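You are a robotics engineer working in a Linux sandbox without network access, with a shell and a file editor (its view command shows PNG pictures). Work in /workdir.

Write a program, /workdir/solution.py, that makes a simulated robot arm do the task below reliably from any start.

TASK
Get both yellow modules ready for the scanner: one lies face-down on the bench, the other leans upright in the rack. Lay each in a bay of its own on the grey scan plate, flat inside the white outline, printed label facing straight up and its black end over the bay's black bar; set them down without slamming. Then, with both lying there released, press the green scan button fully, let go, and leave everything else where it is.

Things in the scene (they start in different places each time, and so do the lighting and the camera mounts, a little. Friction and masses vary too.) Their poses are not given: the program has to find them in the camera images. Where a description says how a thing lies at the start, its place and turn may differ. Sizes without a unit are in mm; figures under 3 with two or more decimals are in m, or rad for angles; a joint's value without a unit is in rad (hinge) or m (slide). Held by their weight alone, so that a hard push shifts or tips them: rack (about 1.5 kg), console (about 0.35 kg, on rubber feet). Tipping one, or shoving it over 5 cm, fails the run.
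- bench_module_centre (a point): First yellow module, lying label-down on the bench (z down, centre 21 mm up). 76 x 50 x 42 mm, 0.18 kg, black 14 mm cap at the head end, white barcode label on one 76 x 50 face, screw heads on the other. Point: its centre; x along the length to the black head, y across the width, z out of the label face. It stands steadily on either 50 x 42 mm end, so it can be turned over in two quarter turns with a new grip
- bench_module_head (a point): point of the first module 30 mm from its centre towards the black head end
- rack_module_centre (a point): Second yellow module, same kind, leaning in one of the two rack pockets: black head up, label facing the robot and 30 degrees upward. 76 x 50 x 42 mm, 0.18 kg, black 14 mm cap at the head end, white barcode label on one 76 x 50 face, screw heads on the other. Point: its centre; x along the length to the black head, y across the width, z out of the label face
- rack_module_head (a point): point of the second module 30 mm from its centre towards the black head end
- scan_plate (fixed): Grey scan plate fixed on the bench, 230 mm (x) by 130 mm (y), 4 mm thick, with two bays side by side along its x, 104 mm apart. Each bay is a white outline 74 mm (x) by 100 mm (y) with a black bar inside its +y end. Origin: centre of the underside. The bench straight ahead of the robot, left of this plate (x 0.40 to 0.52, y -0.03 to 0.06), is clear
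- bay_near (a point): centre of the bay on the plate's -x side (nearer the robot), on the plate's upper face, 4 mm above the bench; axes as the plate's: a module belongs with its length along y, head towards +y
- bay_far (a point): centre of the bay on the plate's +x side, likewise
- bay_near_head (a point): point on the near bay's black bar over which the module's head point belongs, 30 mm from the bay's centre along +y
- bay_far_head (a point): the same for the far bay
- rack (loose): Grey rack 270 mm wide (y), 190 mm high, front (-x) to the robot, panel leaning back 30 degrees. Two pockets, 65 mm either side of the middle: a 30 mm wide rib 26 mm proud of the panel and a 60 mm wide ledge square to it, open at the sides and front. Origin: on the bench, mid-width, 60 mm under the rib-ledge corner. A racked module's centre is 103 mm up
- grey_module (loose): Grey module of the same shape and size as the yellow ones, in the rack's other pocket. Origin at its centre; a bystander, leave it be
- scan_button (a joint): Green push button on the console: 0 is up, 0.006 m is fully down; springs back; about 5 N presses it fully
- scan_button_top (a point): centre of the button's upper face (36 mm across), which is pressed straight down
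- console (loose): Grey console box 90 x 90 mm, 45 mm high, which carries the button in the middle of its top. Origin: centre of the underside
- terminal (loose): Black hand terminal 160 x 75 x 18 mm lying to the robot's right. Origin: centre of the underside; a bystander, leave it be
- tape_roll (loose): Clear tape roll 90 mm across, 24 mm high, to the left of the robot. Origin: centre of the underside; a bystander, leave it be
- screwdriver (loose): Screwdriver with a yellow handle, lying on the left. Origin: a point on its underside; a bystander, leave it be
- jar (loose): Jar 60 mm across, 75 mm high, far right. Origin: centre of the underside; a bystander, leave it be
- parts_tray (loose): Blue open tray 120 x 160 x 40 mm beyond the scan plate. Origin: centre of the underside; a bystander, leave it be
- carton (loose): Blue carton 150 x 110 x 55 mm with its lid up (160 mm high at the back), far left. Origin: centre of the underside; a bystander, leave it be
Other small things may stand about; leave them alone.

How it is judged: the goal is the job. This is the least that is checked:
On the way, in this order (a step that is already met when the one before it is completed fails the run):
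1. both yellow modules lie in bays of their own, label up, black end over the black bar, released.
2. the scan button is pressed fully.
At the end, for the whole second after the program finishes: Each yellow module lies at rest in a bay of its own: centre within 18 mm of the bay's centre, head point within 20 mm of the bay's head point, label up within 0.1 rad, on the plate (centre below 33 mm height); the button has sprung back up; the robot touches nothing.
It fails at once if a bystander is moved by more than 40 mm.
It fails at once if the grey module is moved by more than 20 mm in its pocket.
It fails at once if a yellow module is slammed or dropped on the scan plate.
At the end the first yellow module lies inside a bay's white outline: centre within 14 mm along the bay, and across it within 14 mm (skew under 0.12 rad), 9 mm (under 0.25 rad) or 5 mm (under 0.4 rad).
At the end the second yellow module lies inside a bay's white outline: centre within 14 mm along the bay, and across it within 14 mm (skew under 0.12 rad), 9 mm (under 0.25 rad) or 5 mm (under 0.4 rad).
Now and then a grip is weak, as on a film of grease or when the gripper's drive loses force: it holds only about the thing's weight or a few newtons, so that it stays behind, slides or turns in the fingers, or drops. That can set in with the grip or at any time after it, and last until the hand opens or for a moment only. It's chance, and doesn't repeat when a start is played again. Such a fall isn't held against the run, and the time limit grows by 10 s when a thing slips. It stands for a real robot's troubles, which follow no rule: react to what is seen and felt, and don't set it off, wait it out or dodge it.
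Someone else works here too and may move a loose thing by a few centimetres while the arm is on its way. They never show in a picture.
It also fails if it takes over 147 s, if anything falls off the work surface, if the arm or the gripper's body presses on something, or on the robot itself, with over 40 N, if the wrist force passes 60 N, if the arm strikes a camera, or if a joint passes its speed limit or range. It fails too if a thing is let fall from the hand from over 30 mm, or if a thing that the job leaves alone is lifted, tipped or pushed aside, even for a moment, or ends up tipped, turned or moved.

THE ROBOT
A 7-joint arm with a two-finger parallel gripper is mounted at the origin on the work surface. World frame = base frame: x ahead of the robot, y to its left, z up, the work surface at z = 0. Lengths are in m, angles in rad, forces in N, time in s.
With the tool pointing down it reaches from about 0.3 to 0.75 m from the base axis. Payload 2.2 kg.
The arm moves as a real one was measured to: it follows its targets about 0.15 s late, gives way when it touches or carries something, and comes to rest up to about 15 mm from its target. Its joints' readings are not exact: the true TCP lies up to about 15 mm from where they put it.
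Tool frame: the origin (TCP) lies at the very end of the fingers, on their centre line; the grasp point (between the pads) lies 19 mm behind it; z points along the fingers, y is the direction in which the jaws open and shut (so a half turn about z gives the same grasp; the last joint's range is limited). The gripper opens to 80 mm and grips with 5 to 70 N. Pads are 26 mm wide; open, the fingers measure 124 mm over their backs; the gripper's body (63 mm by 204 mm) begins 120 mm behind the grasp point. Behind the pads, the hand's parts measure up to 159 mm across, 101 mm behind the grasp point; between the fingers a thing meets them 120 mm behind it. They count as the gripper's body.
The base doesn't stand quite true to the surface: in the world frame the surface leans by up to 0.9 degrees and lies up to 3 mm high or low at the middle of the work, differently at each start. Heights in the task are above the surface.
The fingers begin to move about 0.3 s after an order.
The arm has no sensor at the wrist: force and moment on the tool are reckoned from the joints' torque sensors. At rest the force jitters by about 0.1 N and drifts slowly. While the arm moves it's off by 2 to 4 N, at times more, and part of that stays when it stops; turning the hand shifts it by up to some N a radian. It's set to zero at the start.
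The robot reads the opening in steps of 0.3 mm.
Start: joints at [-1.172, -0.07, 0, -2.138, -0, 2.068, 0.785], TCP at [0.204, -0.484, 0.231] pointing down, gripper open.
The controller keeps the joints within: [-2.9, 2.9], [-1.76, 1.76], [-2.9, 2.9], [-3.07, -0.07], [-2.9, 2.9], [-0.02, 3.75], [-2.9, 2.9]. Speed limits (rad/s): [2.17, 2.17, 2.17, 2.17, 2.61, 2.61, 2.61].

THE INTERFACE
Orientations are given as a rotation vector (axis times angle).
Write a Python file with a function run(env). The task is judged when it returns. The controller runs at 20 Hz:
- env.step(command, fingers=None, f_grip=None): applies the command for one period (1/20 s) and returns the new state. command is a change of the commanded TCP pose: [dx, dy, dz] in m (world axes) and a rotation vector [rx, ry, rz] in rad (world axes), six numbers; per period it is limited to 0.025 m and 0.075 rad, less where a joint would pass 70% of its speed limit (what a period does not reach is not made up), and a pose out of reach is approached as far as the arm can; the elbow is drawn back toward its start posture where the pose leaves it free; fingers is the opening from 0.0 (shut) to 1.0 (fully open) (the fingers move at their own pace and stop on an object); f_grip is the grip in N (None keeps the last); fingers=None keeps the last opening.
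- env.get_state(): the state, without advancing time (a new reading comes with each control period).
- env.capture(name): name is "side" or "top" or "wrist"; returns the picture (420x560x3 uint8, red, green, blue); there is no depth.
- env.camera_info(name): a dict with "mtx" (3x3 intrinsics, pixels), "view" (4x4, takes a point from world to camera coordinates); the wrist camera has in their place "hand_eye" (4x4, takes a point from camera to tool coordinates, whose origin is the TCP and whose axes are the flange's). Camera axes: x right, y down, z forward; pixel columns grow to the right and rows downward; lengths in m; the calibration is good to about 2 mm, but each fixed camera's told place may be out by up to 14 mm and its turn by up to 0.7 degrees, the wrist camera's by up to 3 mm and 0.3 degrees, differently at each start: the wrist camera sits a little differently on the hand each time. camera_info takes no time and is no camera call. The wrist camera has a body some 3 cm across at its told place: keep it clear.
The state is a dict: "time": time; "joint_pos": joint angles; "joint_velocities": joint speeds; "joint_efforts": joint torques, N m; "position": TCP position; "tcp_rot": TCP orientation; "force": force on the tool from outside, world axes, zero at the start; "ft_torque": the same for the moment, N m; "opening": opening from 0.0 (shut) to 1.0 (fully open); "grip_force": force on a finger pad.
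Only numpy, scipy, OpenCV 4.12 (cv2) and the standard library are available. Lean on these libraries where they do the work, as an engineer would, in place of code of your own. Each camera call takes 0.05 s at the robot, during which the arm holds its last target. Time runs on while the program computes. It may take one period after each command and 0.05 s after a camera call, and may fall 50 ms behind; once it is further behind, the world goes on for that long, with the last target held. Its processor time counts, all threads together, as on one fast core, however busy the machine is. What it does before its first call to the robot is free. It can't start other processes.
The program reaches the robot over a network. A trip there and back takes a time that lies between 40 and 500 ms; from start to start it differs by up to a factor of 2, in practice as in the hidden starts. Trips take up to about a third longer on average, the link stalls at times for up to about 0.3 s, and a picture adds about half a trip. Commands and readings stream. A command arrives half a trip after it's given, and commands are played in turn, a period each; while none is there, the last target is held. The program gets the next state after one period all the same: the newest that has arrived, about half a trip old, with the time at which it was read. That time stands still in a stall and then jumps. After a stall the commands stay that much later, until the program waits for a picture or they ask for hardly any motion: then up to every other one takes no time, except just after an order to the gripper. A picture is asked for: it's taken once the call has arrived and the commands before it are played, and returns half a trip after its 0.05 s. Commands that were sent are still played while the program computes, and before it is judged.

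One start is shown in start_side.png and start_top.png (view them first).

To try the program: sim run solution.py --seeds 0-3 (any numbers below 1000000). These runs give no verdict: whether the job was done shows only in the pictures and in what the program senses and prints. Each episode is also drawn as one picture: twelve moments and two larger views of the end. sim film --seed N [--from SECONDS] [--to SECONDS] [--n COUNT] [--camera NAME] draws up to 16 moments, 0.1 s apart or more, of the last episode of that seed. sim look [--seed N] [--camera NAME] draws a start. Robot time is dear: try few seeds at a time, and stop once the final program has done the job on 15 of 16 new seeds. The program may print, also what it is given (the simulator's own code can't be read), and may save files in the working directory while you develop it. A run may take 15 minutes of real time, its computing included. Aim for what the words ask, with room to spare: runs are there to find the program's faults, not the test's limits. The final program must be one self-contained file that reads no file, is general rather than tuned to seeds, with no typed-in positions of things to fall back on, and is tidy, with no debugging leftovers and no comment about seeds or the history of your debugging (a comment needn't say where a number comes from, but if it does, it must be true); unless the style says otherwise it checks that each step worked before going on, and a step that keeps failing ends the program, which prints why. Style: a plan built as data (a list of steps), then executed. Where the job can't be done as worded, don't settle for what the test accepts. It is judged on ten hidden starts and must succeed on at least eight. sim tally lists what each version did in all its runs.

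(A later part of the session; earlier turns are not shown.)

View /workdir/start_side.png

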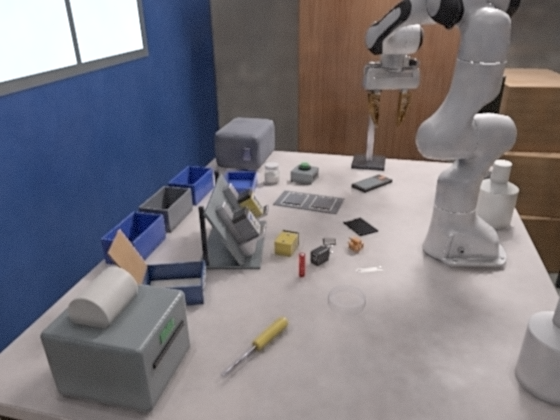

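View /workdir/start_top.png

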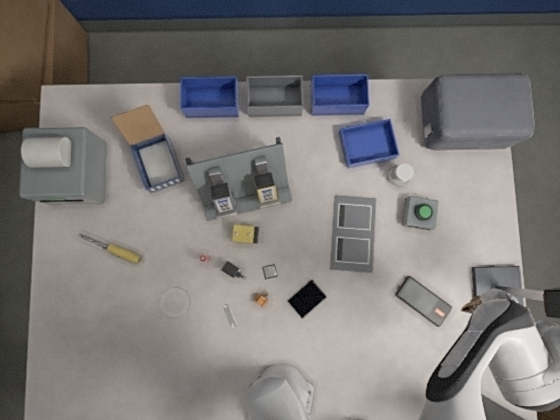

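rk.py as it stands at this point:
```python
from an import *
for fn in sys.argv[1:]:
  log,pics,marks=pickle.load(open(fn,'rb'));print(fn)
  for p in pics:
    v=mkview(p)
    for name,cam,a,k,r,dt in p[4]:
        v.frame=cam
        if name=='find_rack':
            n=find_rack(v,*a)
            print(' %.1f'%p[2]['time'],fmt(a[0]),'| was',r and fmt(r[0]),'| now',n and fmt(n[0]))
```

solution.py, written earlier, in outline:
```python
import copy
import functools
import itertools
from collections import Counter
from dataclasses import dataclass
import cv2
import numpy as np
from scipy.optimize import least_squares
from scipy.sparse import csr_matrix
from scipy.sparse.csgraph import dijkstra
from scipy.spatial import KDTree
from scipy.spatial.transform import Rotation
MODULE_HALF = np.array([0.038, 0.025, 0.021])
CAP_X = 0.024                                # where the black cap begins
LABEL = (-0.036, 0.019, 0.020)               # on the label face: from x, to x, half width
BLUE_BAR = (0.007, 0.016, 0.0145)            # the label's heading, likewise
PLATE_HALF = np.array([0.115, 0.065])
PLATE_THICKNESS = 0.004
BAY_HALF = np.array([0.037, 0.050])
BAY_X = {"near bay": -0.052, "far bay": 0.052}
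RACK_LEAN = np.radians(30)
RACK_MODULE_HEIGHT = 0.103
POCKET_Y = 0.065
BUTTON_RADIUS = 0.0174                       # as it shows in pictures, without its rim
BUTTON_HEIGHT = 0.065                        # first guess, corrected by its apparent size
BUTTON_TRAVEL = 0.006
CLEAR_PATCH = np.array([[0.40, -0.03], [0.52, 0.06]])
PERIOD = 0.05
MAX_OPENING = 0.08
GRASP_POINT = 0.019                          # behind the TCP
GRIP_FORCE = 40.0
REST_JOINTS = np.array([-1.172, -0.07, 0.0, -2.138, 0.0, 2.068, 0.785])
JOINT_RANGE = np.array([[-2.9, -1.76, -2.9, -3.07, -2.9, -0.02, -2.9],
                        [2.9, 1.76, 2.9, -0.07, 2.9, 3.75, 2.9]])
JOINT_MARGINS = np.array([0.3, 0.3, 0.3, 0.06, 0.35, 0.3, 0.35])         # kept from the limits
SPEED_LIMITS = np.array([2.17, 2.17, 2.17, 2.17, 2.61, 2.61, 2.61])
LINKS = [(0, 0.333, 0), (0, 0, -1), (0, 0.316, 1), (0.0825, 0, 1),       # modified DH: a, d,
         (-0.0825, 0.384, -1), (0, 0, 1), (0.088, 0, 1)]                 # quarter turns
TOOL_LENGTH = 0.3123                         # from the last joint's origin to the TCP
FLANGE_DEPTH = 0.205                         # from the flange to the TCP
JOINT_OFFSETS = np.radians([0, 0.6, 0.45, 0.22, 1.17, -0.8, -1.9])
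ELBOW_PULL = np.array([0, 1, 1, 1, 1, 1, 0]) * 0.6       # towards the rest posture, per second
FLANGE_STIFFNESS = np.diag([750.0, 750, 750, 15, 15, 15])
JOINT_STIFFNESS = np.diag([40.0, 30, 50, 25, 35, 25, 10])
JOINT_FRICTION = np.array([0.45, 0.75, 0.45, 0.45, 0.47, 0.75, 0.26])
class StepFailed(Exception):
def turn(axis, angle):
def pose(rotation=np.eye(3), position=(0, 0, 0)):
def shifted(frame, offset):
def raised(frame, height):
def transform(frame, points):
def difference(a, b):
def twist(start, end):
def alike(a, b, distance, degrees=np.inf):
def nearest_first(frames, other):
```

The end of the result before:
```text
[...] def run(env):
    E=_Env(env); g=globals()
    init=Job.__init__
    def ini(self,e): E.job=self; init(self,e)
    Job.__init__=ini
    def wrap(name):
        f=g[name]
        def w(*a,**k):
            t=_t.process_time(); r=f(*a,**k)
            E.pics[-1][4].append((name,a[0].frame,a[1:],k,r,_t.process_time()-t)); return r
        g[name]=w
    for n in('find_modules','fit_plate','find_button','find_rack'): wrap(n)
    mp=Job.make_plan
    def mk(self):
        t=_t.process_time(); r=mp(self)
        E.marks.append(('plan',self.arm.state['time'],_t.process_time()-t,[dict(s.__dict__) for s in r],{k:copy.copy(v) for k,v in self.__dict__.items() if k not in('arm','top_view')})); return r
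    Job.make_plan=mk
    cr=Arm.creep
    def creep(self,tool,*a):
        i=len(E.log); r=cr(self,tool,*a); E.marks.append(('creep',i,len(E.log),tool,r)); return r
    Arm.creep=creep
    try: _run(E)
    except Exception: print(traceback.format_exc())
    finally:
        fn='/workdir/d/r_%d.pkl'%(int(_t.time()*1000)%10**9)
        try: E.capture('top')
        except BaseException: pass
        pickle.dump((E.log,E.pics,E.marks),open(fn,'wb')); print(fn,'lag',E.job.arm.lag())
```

```bash
cd /workdir && sim tally | tail -4; sim film --seed 207 --from 42.0 --to 44.0 --n 12 --camera side; cat t_chain.py; ls d old | head -80
```

```text
version 15, solution.py: 16 runs, on seeds 100-115; peak wrist force 24 N, highest fall 0 mm, largest shift of a thing to be left alone 0 mm
version 16, dev2.py: 2 runs, on seeds 112,115; peak wrist force 3 N, highest fall 0 mm, largest shift of a thing to be left alone 0 mm
version 17, dev.py: 2 runs, on seeds 112,115; peak wrist force 22 N, highest fall 0 mm, largest shift of a thing to be left alone 0 mm
version 18, solution.py as it stands: 8 runs, on seeds 200-207; peak wrist force 23 N, highest fall 0 mm, largest shift of a thing to be left alone 24 mm
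picture: /workdir/pics/part_12_207.png
# offline: plan + simulate postures along all moves. usage: t_chain.py module fallen(0/1) seeds...
import sys,importlib,pickle,time,warnings
import solution as N
S=importlib.import_module(sys.argv[1]);globals().update({k:v for k,v in vars(S).items() if not k.startswith('__')})
src=open('t_plan.py').read();exec(src[src.index('def rack_from_top'):src.index('class A')])
from multiprocessing import Pool
np.set_printoptions(precision=0,suppress=True,linewidth=200)
log,pics=pickle.load(open('d/p1.pkl','rb'));i=pics[0][4];L=pickle.load(open('d/layouts.pkl','rb'))
def one(s):
    rng=np.random.default_rng(s);fall=int(sys.argv[2])
    im=np.ascontiguousarray(cv2.imread(f'tops/{s}.png')[:,:,::-1]);v=View(im,i['mtx'],np.linalg.inv(i['view']));p,b,ms=L[s]
    r=rack_from_top(v);M=[r@pose(RACKED,(0,y,.103)) for y in(-.065,.065)]
    M.sort(key=lambda m:-sample(v.yellow,v.project(transform(m,[(x,y,.021) for x in(-.02,0,.02) for y in(-.021,.021)]))[None]).mean())
    j=Job.__new__(Job);j.surveys=[];j.upset=False;j.blind_grips=[];j.lost=None;j.bays={};j.held=j.held_with=None;j.plate=p;j.button=b[0];j.rack=r;j.grey_module=M[1];j.modules={RACK_MODULE:M[0],BENCH_MODULE:ms[0]}
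    j.clutter=clutter_points(v,[rack_points(r),transform(p,box_corners([*PLATE_HALF,0]))]+[transform(m,box_corners(MODULE_HALF+.004)) for m in j.modules.values()])
    if fall:
        bay=list(BAY_X)[s%2];j.bays={RACK_MODULE:bay};j.modules[RACK_MODULE]=bay_pose(p,bay)
        while True:
            R=ANY_RESTING[rng.integers(len(ANY_RESTING))];m=pose(R,(rng.uniform(.38,.55),rng.uniform(-.3,.3),half_height(R)))
            if clearance(m,MODULE_BOX,j.obstacles([j.modules[RACK_MODULE]]))>.02:break
        j.modules[BENCH_MODULE]=m
    t=time.time()
    try: plan=j.make_plan()
    except StepFailed as e: return s,None,str(e)
    tp=time.time()-t;Q=[];st=dict(q=None,T=pose(turn("y", -0.35) @ DOWN, AHEAD + (0,.03,.28)),g=1,n=0,c=0);st['q']=N.solve_joints(st['T'])
    def run(route):
        for w in route: 
            st['q']=st['q']+N.joint_change(st['q'],twist(link_frames(st['q'])[7],tool_pose(w)),.05);Q.append(st['q'])
        st['T']=tool_pose(route[-1])
    def go(T,ob,op,hw):
        t=time.time();ro=plan_route(st['q'],st['T'],T,ob,op,hw);st['c']=max(st['c'],time.time()-t)
        st['g']=min(st['g'],min(hand_gap(tool_pose(w),ob,op,hw) for w in ro));st['n']+=len(ro);run(ro)
        if hw is not None: st['x']=st.get('x',0)+(N.KDTree(ob[:,:2]).query(ro[:,:2])[0]<.035).sum()/20
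    mods=dict(j.modules);d=[];eg=1
    for x in plan:
        if x.action=='pick':g=x.grip
        elif x.action=='put':mods[x.module]=x.pose
        else: continue
        m=mods[x.module];T=m@g;ob=j.obstacles([y for n,y in mods.items() if n!=x.module]);H=raised(T,hover_height(m))
        go(H,ob,.08 if x.action=='pick' else .05,None if x.action=='pick' else g)
        run([waypoint(H)]*8);run(trajectory([waypoint(H),waypoint(T)],.1));run([waypoint(T)]*45);run(trajectory([waypoint(T),waypoint(H)],.1));run([waypoint(H)]*8)
        w=waypoint(T);d.append('%s%s L%d/%d g%d'%(x.action[1],x.place[:1],np.degrees(np.hypot(*w[3:5])),np.degrees(np.arctan2(-T[1,2],-T[0,2])),1000*best_opening(m,g,ob)[1]))
    ob=j.obstacles(mods.values());go(vantage(p[:3,3],.17,np.arctan(p[1,0]/p[0,0])),ob,.08,None);go(vantage(j.button,.06),ob,.08,None)
    Q=np.array(Q);sl=np.degrees(np.minimum(Q-JOINT_RANGE[0],JOINT_RANGE[1]-Q).min(0))
    return s,(len(d),sl[3],np.delete(sl,3).min(),np.degrees(Q[:,5].max()),np.degrees(abs(Q[:,2]).max()),st['g']*1e3,st['n']/20,tp,st['c'],st['x']),' | '.join(d)
if __name__=='__main__':
    seeds=list(map(int,sys.argv[3:])) or [s for s in range(48) if s not in(7,24,28)]
    A=[]
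    for s,a,d in Pool(4).map(one,seeds):
        if a is None: print(s,d);continue
        A.append(a)
        if a[2]<20 or a[3]>175 or a[5]<18 or a[4]>100 or len(sys.argv)>3 or a[0]>6: print(s,'n%d q4 %.0f slack %.0f q6 %.0f q3 %.0f gap %.0f travel %.1f plan %.1f route %.2f exposed %.1f'%a,d)
    np.set_printoptions(precision=1);print('n,q4,slack,q6,q3,gap,travel,plan,route');print(np.percentile(A,[0,10,50,90,100],axis=0))
d:
layouts.pkl
p0_21650900.pkl
p1.pkl
r_226813561.pkl
r_226818568.pkl
segs.pkl

old:
r_222949816.pkl
r_223384687.pkl
r_223423762.pkl
r_223622807.pkl
r_223624362.pkl
r_223629156.pkl
r_223633713.pkl
r_223976654.pkl
r_223984234.pkl
r_223999800.pkl
r_224070454.pkl
r_224714393.pkl
r_224714719.pkl
r_224722513.pkl
r_224744015.pkl
r_224912504.pkl
r_224984026.pkl
r_225097286.pkl
r_225446118.pkl
r_225529789.pkl
r_225539696.pkl
r_225555621.pkl
r_225821897.pkl
r_225937853.pkl
r_226488204.pkl
r_226493659.pkl
```

View /workdir/pics/part_12_207.png

```bash
cd /workdir && sim run dev.py --seeds 207 | grep -v "drawn"; sim tally | tail -1
```

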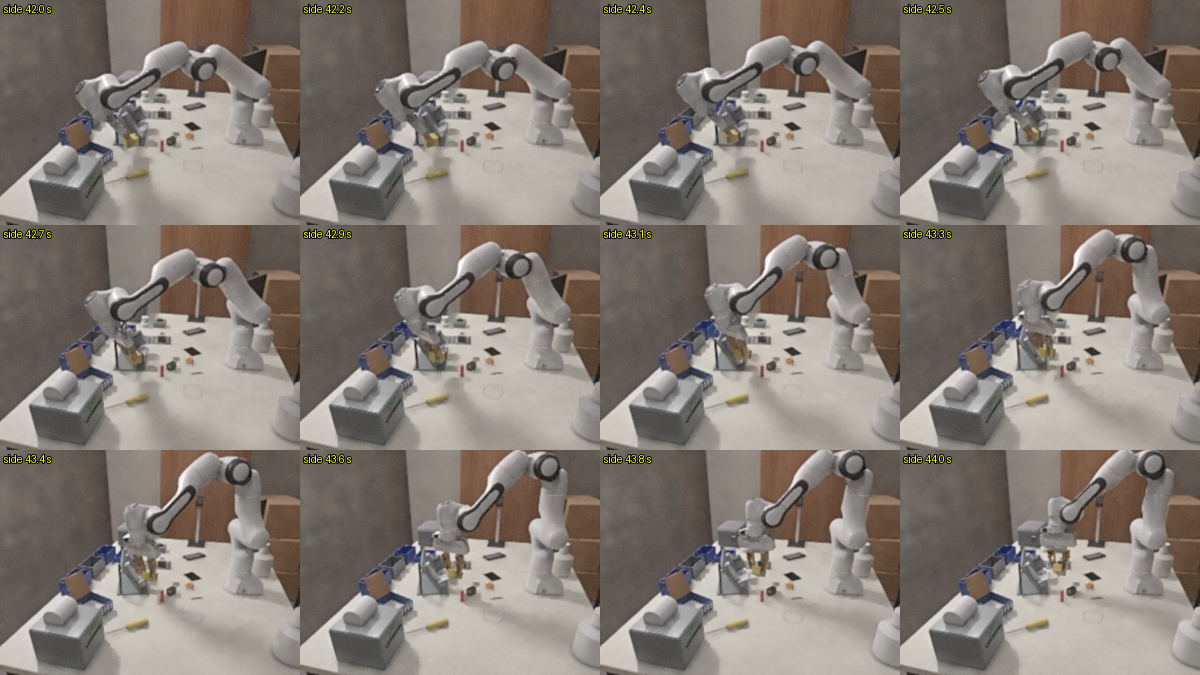

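```text
seed 207: ran (73.91 s, 2.87 s of it while the program computed)
  peaks (forces smoothed over 0.04 s; joint_speed as a share of its limit): {'wrist_N': 17.8, 'joint_speed': 0.58}; upsets: ['bench_module was moved 16 mm at 6.7 s']
  printed:
      0.0 s  survey_bench
      0.3 s  survey_plate
      3.1 s  survey_rack
      5.1 s  pick rack module
     13.1 s  put rack module -> near bay
     22.2 s  pick bench module
     31.2 s  put bench module -> turning spot
     42.3 s  pick bench module
     51.1 s  put bench module -> far bay
     60.4 s  inspect
    rack module: in the near bay, -1.3 mm along, -0.7 mm across, +0.011 rad skew
    bench module: in the far bay, +2.3 mm along, +1.9 mm across, +0.014 rad skew
     63.7 s  press
    button: pressed to its stop with 17 N, and let go
     71.9 s  done
    /workdir/d/r_227703894.pkl lag 10
1 run
version 18, solution.py as it stands: 8 runs, on seeds 200-207; peak wrist force 23 N, highest fall 0 mm, largest shift of a thing to be left alone 24 mm
```

```bash
cd /workdir && sim tally | tail -3; cat > gapl.py <<'E'
import sys,pickle
from solution import *
np.set_printoptions(precision=3,suppress=True,linewidth=200)
log,pics,marks=pickle.load(open(sys.argv[1],'rb'))
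t0,t1=map(float,sys.argv[2:4])
J=[m for m in marks if m[0]=='plan'][-1][4]
for p in pics:
    for c in p[4]:
        if c[0]=='find_rack' and c[4] is not None: print('rack',p[2]['time'],c[4][0][:3,3],np.degrees(np.arctan2(c[4][0][1,0],c[4][0][0,0]))); R=c[4][0]
print(J['modules'][BENCH_MODULE][:3,3])
pts=rack_points(R)
for st,sent,f in log:
    if t0<st['time']<t1:
        T=link_frames(st['joint_pos']+JOINT_OFFSETS)[7]
        B=hand_boxes(0.05)
        g=[clearance(T,B[i:i+1],pts)*1e3 for i in range(len(B))]
        print('%.2f'%st['time'],waypoint(T),np.round(g).astype(int),np.round(st['force'],1),'sent %.0f'%(1e3*clearance(sent,B,pts)))
E
python gapl.py d/r_227703894.pkl 30.5 35.5
```

```text
version 16, dev2.py: 2 runs, on seeds 112,115; peak wrist force 3 N, highest fall 0 mm, largest shift of a thing to be left alone 0 mm
version 17, dev.py: 3 runs, on seeds 112,115,207; peak wrist force 22 N, highest fall 0 mm, largest shift of a thing to be left alone 0 mm
version 18, solution.py as it stands: 8 runs, on seeds 200-207; peak wrist force 23 N, highest fall 0 mm, largest shift of a thing to be left alone 24 mm
rack 5.075 [0.555 0.082 0.003] 10.306516402366466
rack 5.075 [0.555 0.082 0.003] 10.306516402366466
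rack 9.3167 [0.553 0.081 0.006] 10.211680337943598
[0.511 0.29  0.022]
30.52 [ 0.522  0.287  0.072 -0.429  0.415  0.808] [40 40 40 40 40 40 38 23 40 40] [ 0.7  2.4 -6.4] sent 26
30.59 [ 0.522  0.287  0.075 -0.429  0.415  0.808] [40 40 40 40 40 40 38 24 40 40] [-0.4  1.4 -7. ] sent 26
30.64 [ 0.521  0.287  0.076 -0.429  0.415  0.808] [40 40 40 40 40 40 38 24 40 40] [-0.2  1.6 -7. ] sent 26
31.32 [ 0.521  0.287  0.076 -0.43   0.417  0.808] [40 40 40 40 40 40 38 24 40 40] [-0.2  2.1 -6.5] sent 26
31.37 [ 0.521  0.287  0.076 -0.43   0.417  0.808] [40 40 40 40 40 40 38 24 40 40] [-0.1  2.2 -6.5] sent 26
31.41 [ 0.521  0.287  0.076 -0.43   0.417  0.808] [40 40 40 40 40 40 38 24 40 40] [-0.3  2.1 -6.4] sent 27
31.45 [ 0.521  0.287  0.076 -0.43   0.417  0.808] [40 40 40 40 40 40 38 24 40 40] [-0.1  2.1 -6.5] sent 29
31.50 [ 0.521  0.287  0.076 -0.43   0.417  0.808] [40 40 40 40 40 40 38 24 40 40] [-0.1  2.2 -6.7] sent 32
31.57 [ 0.521  0.287  0.076 -0.43   0.417  0.808] [40 40 40 40 40 40 38 24 40 40] [-0.2  2.2 -6.6] sent 35
31.60 [ 0.521  0.287  0.076 -0.43   0.417  0.808] [40 40 40 40 40 40 38 24 40 40] [-0.3  2.3 -6.4] sent 37
31.67 [ 0.521  0.287  0.076 -0.43   0.417  0.808] [40 40 40 40 40 40 38 24 40 40] [-0.1  2.1 -6.7] sent 38
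31.71 [ 0.521  0.287  0.076 -0.43   0.417  0.808] [40 40 40 40 40 40 38 24 40 40] [-0.3  2.2 -6.9] sent 39
31.72 [ 0.521  0.287  0.076 -0.43   0.416  0.808] [40 40 40 40 40 40 38 24 40 40] [-0.2  2.2 -6.7] sent 39
31.72 [ 0.521  0.287  0.076 -0.43   0.416  0.808] [40 40 40 40 40 40 38 24 40 40] [-0.2  2.2 -6.7] sent 39
31.86 [ 0.522  0.287  0.08  -0.428  0.411  0.809] [40 40 40 40 40 40 38 27 40 40] [-0.   3.  -8.1] sent 39
31.91 [ 0.523  0.287  0.084 -0.425  0.408  0.81 ] [40 40 40 40 40 40 39 29 40 40] [ 0.2  1.9 -6.5] sent 38
31.94 [ 0.523  0.287  0.088 -0.421  0.404  0.811] [40 40 40 40 40 40 39 31 40 40] [ 0.6  0.9 -6.9] sent 38
32.01 [ 0.523  0.287  0.095 -0.411  0.395  0.813] [40 40 40 40 40 40 39 36 40 40] [ 1.4 -0.4 -6.5] sent 38
32.07 [ 0.522  0.286  0.101 -0.404  0.389  0.814] [40 40 40 40 40 40 40 40 40 40] [-0.1 -0.7 -4.4] sent 38
32.11 [ 0.521  0.286  0.104 -0.399  0.385  0.815] [40 40 40 40 40 40 40 40 40 40] [-1.  -0.2 -4.6] sent 38
32.16 [ 0.52   0.285  0.105 -0.391  0.379  0.817] [40 40 40 40 40 40 40 40 40 40] [-0.9  0.7 -5.4] sent 39
32.22 [ 0.519  0.284  0.106 -0.382  0.369  0.82 ] [40 40 40 40 40 40 40 40 40 40] [-1.1  2.  -6.6] sent 40
32.26 [ 0.518  0.283  0.106 -0.375  0.362  0.823] [40 40 40 40 40 40 40 40 40 40] [-0.8  2.8 -6.3] sent 40
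32.31 [ 0.517  0.281  0.105 -0.365  0.352  0.826] [40 40 40 40 40 40 40 40 40 40] [-0.3  3.4 -5.9] sent 40
32.37 [ 0.515  0.279  0.105 -0.352  0.34   0.829] [40 40 40 40 40 40 40 38 40 40] [-0.4  3.1 -5.7] sent 40
32.41 [ 0.514  0.277  0.105 -0.341  0.331  0.832] [40 40 40 40 40 40 39 37 40 40] [-0.6  2.7 -4.6] sent 40
32.47 [ 0.512  0.274  0.106 -0.325  0.317  0.835] [40 40 40 40 40 40 38 36 40 40] [-0.5  2.5 -4.7] sent 40
32.52 [ 0.509  0.271  0.106 -0.31   0.304  0.839] [40 40 40 40 40 40 38 35 40 40] [-0.6  3.8 -5.7] sent 40
32.57 [ 0.506  0.268  0.107 -0.294  0.29   0.842] [40 40 40 40 40 40 38 34 40 40] [-0.3  2.6 -3.3] sent 40
32.62 [ 0.503  0.265  0.107 -0.277  0.276  0.846] [40 40 40 40 40 40 38 34 40 40] [ 0.7  1.7 -3.9] sent 40
32.66 [ 0.501  0.263  0.107 -0.263  0.264  0.85 ] [40 40 40 40 40 40 39 33 40 40] [ 0.2  2.4 -3.8] sent 40
32.71 [ 0.497  0.26   0.107 -0.245  0.248  0.854] [40 40 40 40 40 40 40 33 40 40] [-0.1  2.6 -3.3] sent 40
32.77 [ 0.493  0.256  0.107 -0.223  0.229  0.86 ] [40 40 40 40 40 40 40 34 40 40] [ 1.8  2.4 -4.1] sent 40
32.81 [ 0.49   0.254  0.107 -0.207  0.215  0.864] [40 40 40 40 40 40 40 36 40 40] [ 0.6  2.1 -3.7] sent 38
32.86 [ 0.486  0.25   0.106 -0.187  0.197  0.869] [40 40 40 40 40 40 40 40 40 40] [-0.3  2.4 -3.1] sent 35
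32.86 [ 0.486  0.25   0.106 -0.187  0.197  0.869] [40 40 40 40 40 40 40 40 40 40] [-0.3  2.4 -3.1] sent 33
32.86 [ 0.486  0.25   0.106 -0.187  0.197  0.869] [40 40 40 40 40 40 40 40 40 40] [-0.3  2.4 -3.1] sent 31
32.86 [ 0.486  0.25   0.106 -0.187  0.197  0.869] [40 40 40 40 40 40 40 40 40 40] [-0.3  2.4 -3.1] sent 29
32.86 [ 0.486  0.25   0.106 -0.187  0.197  0.869] [40 40 40 40 40 40 40 40 40 40] [-0.3  2.4 -3.1] sent 28
33.11 [ 0.465  0.229  0.105 -0.063  0.113  0.914] [40 40 40 40 40 40 40 40 40 40] [-1.8  3.1 -4.2] sent 27
33.17 [ 0.461  0.22   0.105 -0.027  0.103  0.933] [39 40 40 40 40 40 40 40 40 40] [-1.3  2.5 -3.8] sent 27
33.22 [0.457 0.212 0.105 0.001 0.098 0.95 ] [34 40 40 40 40 40 40 40 40 40] [-2.   0.4 -4.1] sent 27
33.27 [0.456 0.205 0.107 0.023 0.093 0.961] [31 40 40 40 40 40 40 40 40 40] [-2.8 -1.7 -5.5] sent 28
33.30 [0.455 0.201 0.108 0.033 0.089 0.967] [30 40 40 40 40 40 40 40 40 40] [-2.3 -1.4 -5.5] sent 30
33.34 [0.454 0.199 0.109 0.044 0.086 0.976] [30 40 40 40 40 40 40 40 40 40] [-1.6  0.2 -5.5] sent 31
33.42 [0.452 0.197 0.109 0.069 0.085 1.   ] [31 40 40 40 40 40 40 40 40 40] [-1.   4.4 -4.6] sent 32
33.46 [0.451 0.196 0.109 0.084 0.088 1.016] [30 40 40 40 40 40 40 40 40 40] [-1.1  4.6 -4.4] sent 34
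33.52 [0.449 0.191 0.108 0.106 0.096 1.038] [28 40 40 40 40 40 40 40 40 40] [-1.5  4.2 -2.5] sent 36
33.55 [0.449 0.187 0.108 0.12  0.099 1.051] [27 39 40 40 40 40 40 40 40 40] [-1.8  3.3 -2.7] sent 38
33.62 [0.45  0.178 0.107 0.148 0.104 1.077] [22 38 40 40 40 40 40 40 40 40] [-2.5  3.3 -3.4] sent 40
33.65 [0.45  0.173 0.107 0.162 0.106 1.09 ] [21 37 40 40 40 40 40 40 40 40] [-1.5  2.9 -3.9] sent 40
33.72 [0.45  0.163 0.107 0.19  0.113 1.118] [22 37 40 40 40 40 40 40 40 40] [-1.   0.7 -3.6] sent 40
33.76 [0.449 0.158 0.107 0.208 0.118 1.136] [23 36 40 40 40 40 40 40 40 40] [-1.3  0.4 -4.2] sent 40
33.79 [0.449 0.154 0.107 0.222 0.122 1.151] [23 36 40 40 40 40 40 40 40 40] [-1.8 -0.5 -4.3] sent 40
33.87 [0.447 0.146 0.108 0.255 0.131 1.185] [25 37 40 40 40 40 40 40 40 40] [-0.7  1.2 -1.4] sent 40
33.91 [0.446 0.142 0.109 0.273 0.135 1.205] [28 38 40 40 40 40 40 40 40 40] [-0.3 -0.1 -0.5] sent 40
33.96 [0.445 0.137 0.109 0.295 0.141 1.229] [29 38 40 40 40 40 40 40 40 40] [-1.2  0.3 -2. ] sent 40
33.99 [0.444 0.133 0.109 0.31  0.145 1.245] [30 39 40 40 40 40 40 40 40 40] [-1.6  0.3 -1.5] sent 40
34.06 [0.442 0.125 0.11  0.34  0.152 1.278] [34 40 40 40 40 40 40 40 40 40] [-3.4  0.8 -2.9] sent 40
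34.11 [0.44  0.119 0.111 0.363 0.157 1.302] [36 40 40 40 40 40 40 40 40 40] [-3.4  0.1 -2.6] sent 40
34.17 [0.438 0.112 0.112 0.391 0.163 1.332] [39 40 40 40 40 40 40 40 40 40] [-2.5  1.  -3.4] sent 40
34.21 [0.437 0.107 0.113 0.411 0.167 1.353] [40 40 40 40 40 40 40 40 40 40] [-2.   1.4 -3.3] sent 40
34.27 [0.435 0.099 0.114 0.439 0.173 1.383] [40 40 40 40 40 40 40 40 40 40] [-1.2  0.1 -4.2] sent 40
34.31 [0.433 0.094 0.114 0.459 0.177 1.405] [40 40 40 40 40 40 40 40 40 40] [-1.4  0.2 -3.2] sent 40
34.36 [0.432 0.087 0.115 0.484 0.183 1.433] [40 40 40 40 40 40 40 40 40 40] [ 0.2 -0.2 -4.8] sent 40
34.42 [0.43  0.079 0.115 0.514 0.189 1.465] [40 40 40 40 40 40 40 40 40 40] [-1.6 -0.2 -2.8] sent 40
34.46 [0.429 0.074 0.115 0.535 0.194 1.489] [40 40 40 40 40 40 40 40 40 40] [-0.9 -0.7 -4.3] sent 40
34.50 [0.428 0.068 0.116 0.557 0.2   1.513] [40 40 40 40 40 40 40 40 40 40] [-0.4 -1.6 -6.4] sent 40
34.57 [0.427 0.058 0.116 0.592 0.208 1.553] [40 40 40 40 40 40 40 40 40 40] [-1.5 -1.1 -3.5] sent 40
34.62 [0.425 0.051 0.116 0.62  0.215 1.584] [40 40 40 40 40 40 40 40 40 40] [-1.6  0.  -3.9] sent 40
34.67 [0.424 0.044 0.117 0.648 0.222 1.615] [40 40 40 40 40 40 40 40 40 40] [-2.2 -1.3 -4.3] sent 40
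34.71 [0.423 0.037 0.117 0.672 0.228 1.642] [40 40 40 40 40 40 40 40 40 40] [-1.9  0.4 -3. ] sent 40
34.74 [0.422 0.032 0.117 0.692 0.233 1.664] [40 40 40 40 40 40 40 40 40 40] [-1.9  0.7 -3.1] sent 40
34.82 [0.42  0.02  0.118 0.736 0.243 1.712] [40 40 40 40 40 40 40 40 40 40] [-2.  -1.9 -1.6] sent 40
34.87 [0.419 0.012 0.118 0.765 0.249 1.742] [40 40 40 40 40 40 40 40 40 40] [-1.7 -1.6 -2.7] sent 40
34.92 [0.418 0.006 0.118 0.791 0.254 1.768] [40 40 40 40 40 40 40 40 40 40] [-2.1 -2.5 -3.2] sent 40
```

```bash
cd /workdir && cat > rk.py <<'E'
import sys,pickle
from solution import *
log,pics,marks=pickle.load(open(sys.argv[1],'rb'))
out=[]
for p in pics:
    for c in p[4]:
        if c[0]=='find_rack' and c[4] is not None: R=c[4][0]
J=[m for m in marks if m[0]=='plan'][-1][4]
for k in map(int,sys.argv[2:]):
    p=pics[k]
    if p[0]=='wrist': cam=Camera(p[3]['mtx'],link_frames(p[2]['joint_pos']+JOINT_OFFSETS)[7]@p[3]['hand_eye']);off=0
    else: cam=Camera(p[3]['mtx'],np.linalg.inv(p[3]['view']));off=J['top_error']
    im=cv2.resize(p[1][:,:,::-1],None,fx=2,fy=2,interpolation=cv2.INTER_CUBIC)
    if p[0]!='wrist':
        c=cam.project(R[:3,3]).astype(int);x0,y0=c[0]-93,c[1]-90
        im=cv2.resize(p[1][y0:y0+140,x0:x0+187,::-1],(1120,840),interpolation=cv2.INTER_CUBIC);f=6;o=np.array([x0,y0])
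    else: f=2;o=0
    for q in cam.project(rack_points(R)-off): cv2.circle(im,tuple(((q-o+.5)*f).round().astype(int).tolist()),1,(0,0,255),-1)
    out.append(im)
print([(i,p[0],round(p[2]['time'],1)) for i,p in enumerate(pics)])
cv2.imwrite('m.png',np.vstack([np.hstack(out[:2]),np.hstack(out[2:4])]))
E
python rk.py d/r_227703894.pkl 0 2 3 8
```

View /workdir/m.png

```text
[(0, 'top', 0.3), (1, 'wrist', 3.1), (2, 'wrist', 5.1), (3, 'wrist', 7.4), (4, 'wrist', 9.3), (5, 'wrist', 13.1), (6, 'wrist', 16.4), (7, 'wrist', 22.2), (8, 'wrist', 25.7), (9, 'wrist', 27.6), (10, 'wrist', 31.2), (11, 'wrist', 35.6), (12, 'wrist', 42.3), (13, 'wrist', 45.5), (14, 'wrist', 47.5), (15, 'wrist', 51.1), (16, 'wrist', 54.4), (17, 'wrist', 60.4), (18, 'wrist', 63.7), (19, 'wrist', 66.1), (20, 'top', 72.5)]
```

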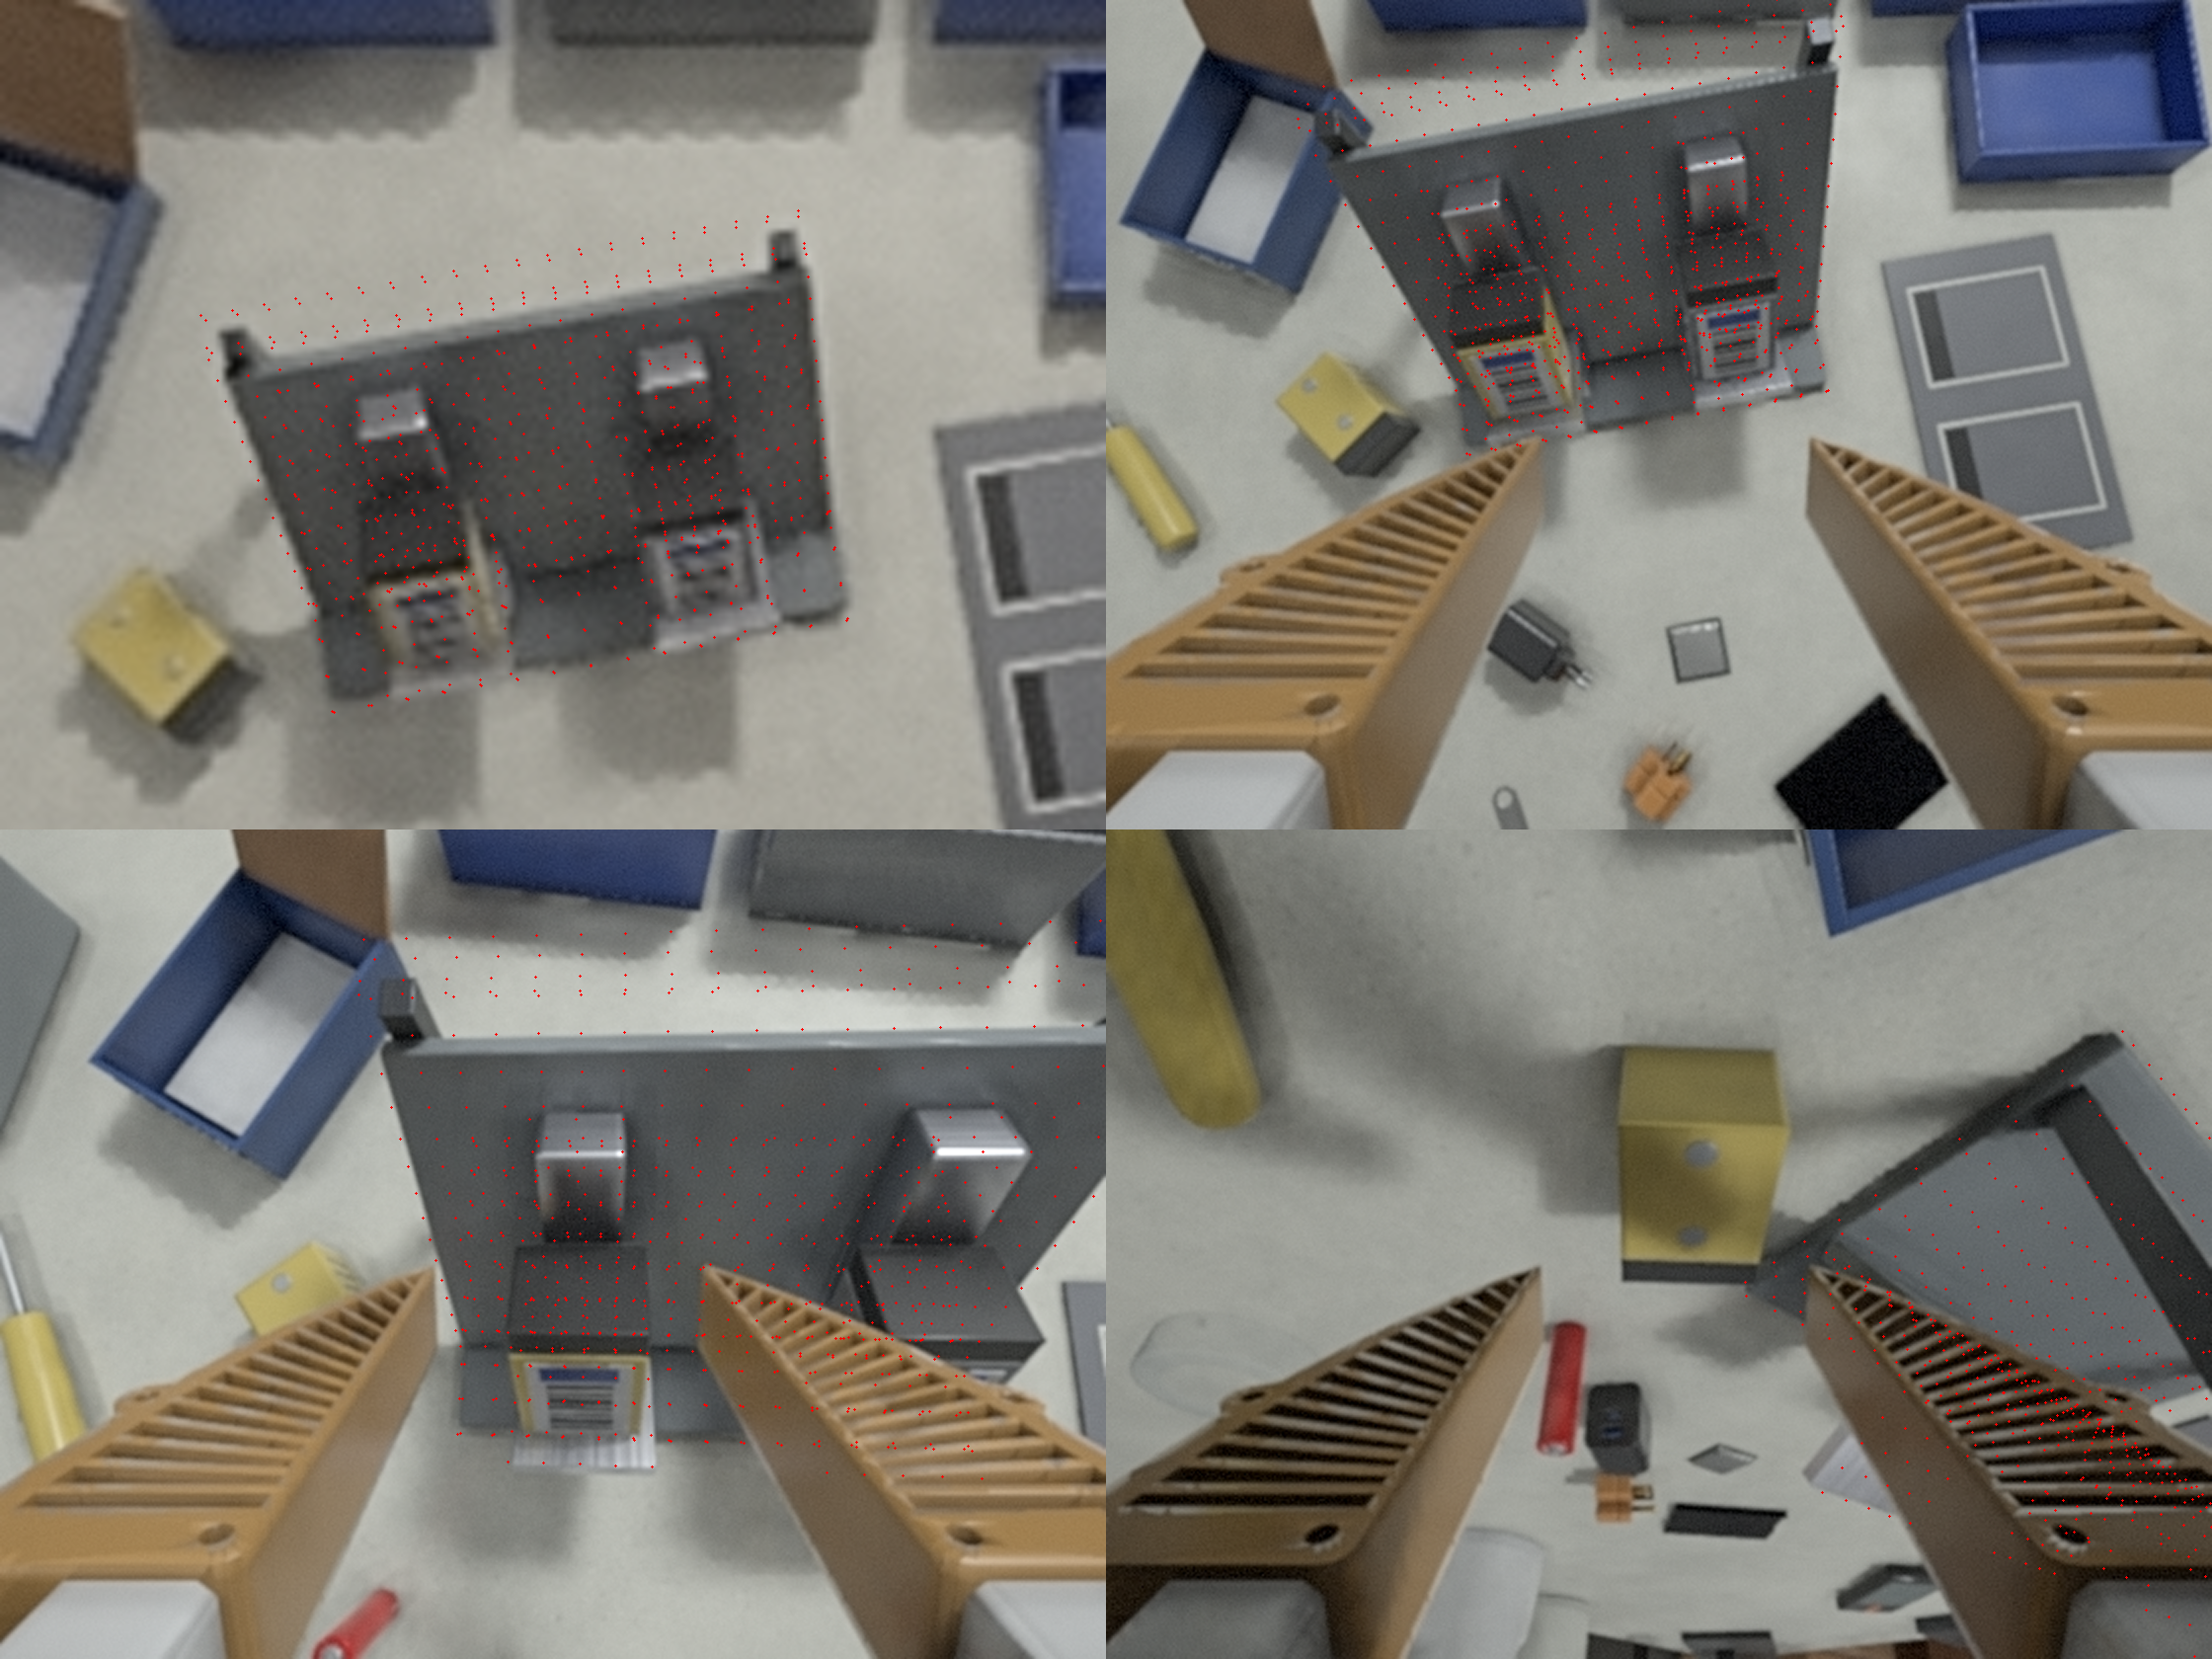

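```bash
cd /workdir && cat > t_clip.py <<'E'
# offline: from a logged scene, perturb the bench module, plan, and report real gaps to the rack on the loaded route
import sys,pickle,importlib,time
S=importlib.import_module(sys.argv[1]);globals().update({k:v for k,v in vars(S).items() if not k.startswith('__')})
from multiprocessing import Pool
np.set_printoptions(precision=3,suppress=True,linewidth=200)
log,pics,marks=pickle.load(open(sys.argv[2],'rb'))
J=[m for m in marks if m[0]=='plan'][-1][4]
def real(T,pts,w,g):
    B=hand_boxes(w).copy();B[:,6]=0;M=MODULE_BOX.copy();M[:,6]=0
    return min(clearance(T,B,pts),clearance(T@np.linalg.inv(g),M,pts) if g is not None else 1)
def one(s):
    rng=np.random.default_rng(s)
    j=Job.__new__(Job);j.__dict__.update(copy.deepcopy(J));j.bays={RACK_MODULE:'near bay'};j.modules[RACK_MODULE]=bay_pose(j.plate,'near bay')
    m=j.modules[BENCH_MODULE];m=pose(turn('z',rng.uniform(-.25,.25))@m[:3,:3],m[:3,3]+(*rng.uniform(-.022,.022,2),0));j.modules[BENCH_MODULE]=m
    try: plan=j.make_plan()
    except StepFailed as e: return '%d %s'%(s,e)
    g=plan[0].grip;ob=j.obstacles(j.others(BENCH_MODULE));A=raised(m@g,hover_height(m));B=raised(plan[1].pose@g,hover_height(plan[1].pose));w=round(grip_width(g),3)
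    t=time.time();ro=plan_route(solve_joints(A),A,B,ob,w,g);t=time.time()-t;R=rack_points(j.rack)
    G=[real(tool_pose(p),R,w,g)*1e3 for p in ro]
    return '%d n%d m %s start gap %.0f (rack real %.0f) min real %.0f at %d/%d zmax %.3f t %.2f'%(s,len(plan),m[:2,3],1e3*hand_gap(A,ob,w,g),G[0],min(G),np.argmin(G),len(G),ro[:,2].max(),t)
for r in Pool(4).map(one,range(24)):print(r)
E
OMP_NUM_THREADS=1 python t_clip.py solution d/r_227703894.pkl
```

```text
0 n6 m [0.501 0.27 ] start gap 30 (rack real 30) min real 24 at 18/47 zmax 0.119 t 0.05
1 n6 m [0.531 0.275] start gap 18 (rack real 18) min real 11 at 12/48 zmax 0.119 t 0.12
2 n6 m [0.502 0.304] start gap 38 (rack real 38) min real 23 at 18/49 zmax 0.119 t 0.07
3 n6 m [0.499 0.304] start gap 32 (rack real 32) min real 32 at 0/50 zmax 0.139 t 0.07
4 n6 m [0.511 0.311] start gap 40 (rack real 40) min real 40 at 22/50 zmax 0.139 t 0.06
5 n6 m [0.524 0.291] start gap 40 (rack real 40) min real 33 at 21/50 zmax 0.139 t 0.16
6 n6 m [0.504 0.285] start gap 32 (rack real 32) min real 32 at 0/51 zmax 0.139 t 0.07
7 n6 m [0.528 0.303] start gap 40 (rack real 40) min real 32 at 22/51 zmax 0.139 t 0.07
8 n6 m [0.532 0.282] start gap 15 (rack real 15) min real 15 at 0/49 zmax 0.119 t 0.09
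9 n6 m [0.501 0.295] start gap 40 (rack real 40) min real 32 at 17/47 zmax 0.139 t 0.09
10 n6 m [0.498 0.305] start gap 40 (rack real 40) min real 21 at 17/44 zmax 0.119 t 0.04
11 n6 m [0.511 0.295] start gap 21 (rack real 21) min real 16 at 9/48 zmax 0.119 t 0.04
12 n6 m [0.53  0.277] start gap 8 (rack real 8) min real 6 at 11/45 zmax 0.119 t 0.06
13 n6 m [0.526 0.304] start gap 40 (rack real 40) min real 32 at 21/50 zmax 0.139 t 0.08
14 n6 m [0.505 0.299] start gap 40 (rack real 40) min real 40 at 0/50 zmax 0.139 t 0.07
15 n6 m [0.525 0.284] start gap 32 (rack real 32) min real 28 at 15/48 zmax 0.139 t 0.17
16 n6 m [0.508 0.273] start gap 27 (rack real 27) min real 27 at 0/50 zmax 0.140 t 0.06
17 n6 m [0.496 0.293] start gap 40 (rack real 40) min real 24 at 18/46 zmax 0.119 t 0.05
18 n6 m [0.52  0.281] start gap 18 (rack real 18) min real 13 at 19/47 zmax 0.119 t 0.09
19 n6 m [0.529 0.28 ] start gap 19 (rack real 19) min real 19 at 0/48 zmax 0.139 t 0.13
20 n8 m [0.509 0.274] start gap 40 (rack real 40) min real 40 at 23/52 zmax 0.139 t 0.07
21 n6 m [0.515 0.3  ] start gap 40 (rack real 40) min real 38 at 22/50 zmax 0.139 t 0.06
22 n6 m [0.498 0.272] start gap 19 (rack real 19) min real 16 at 9/47 zmax 0.119 t 0.05
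23 n6 m [0.517 0.274] start gap 26 (rack real 26) min real 11 at 22/46 zmax 0.119 t 0.04
```

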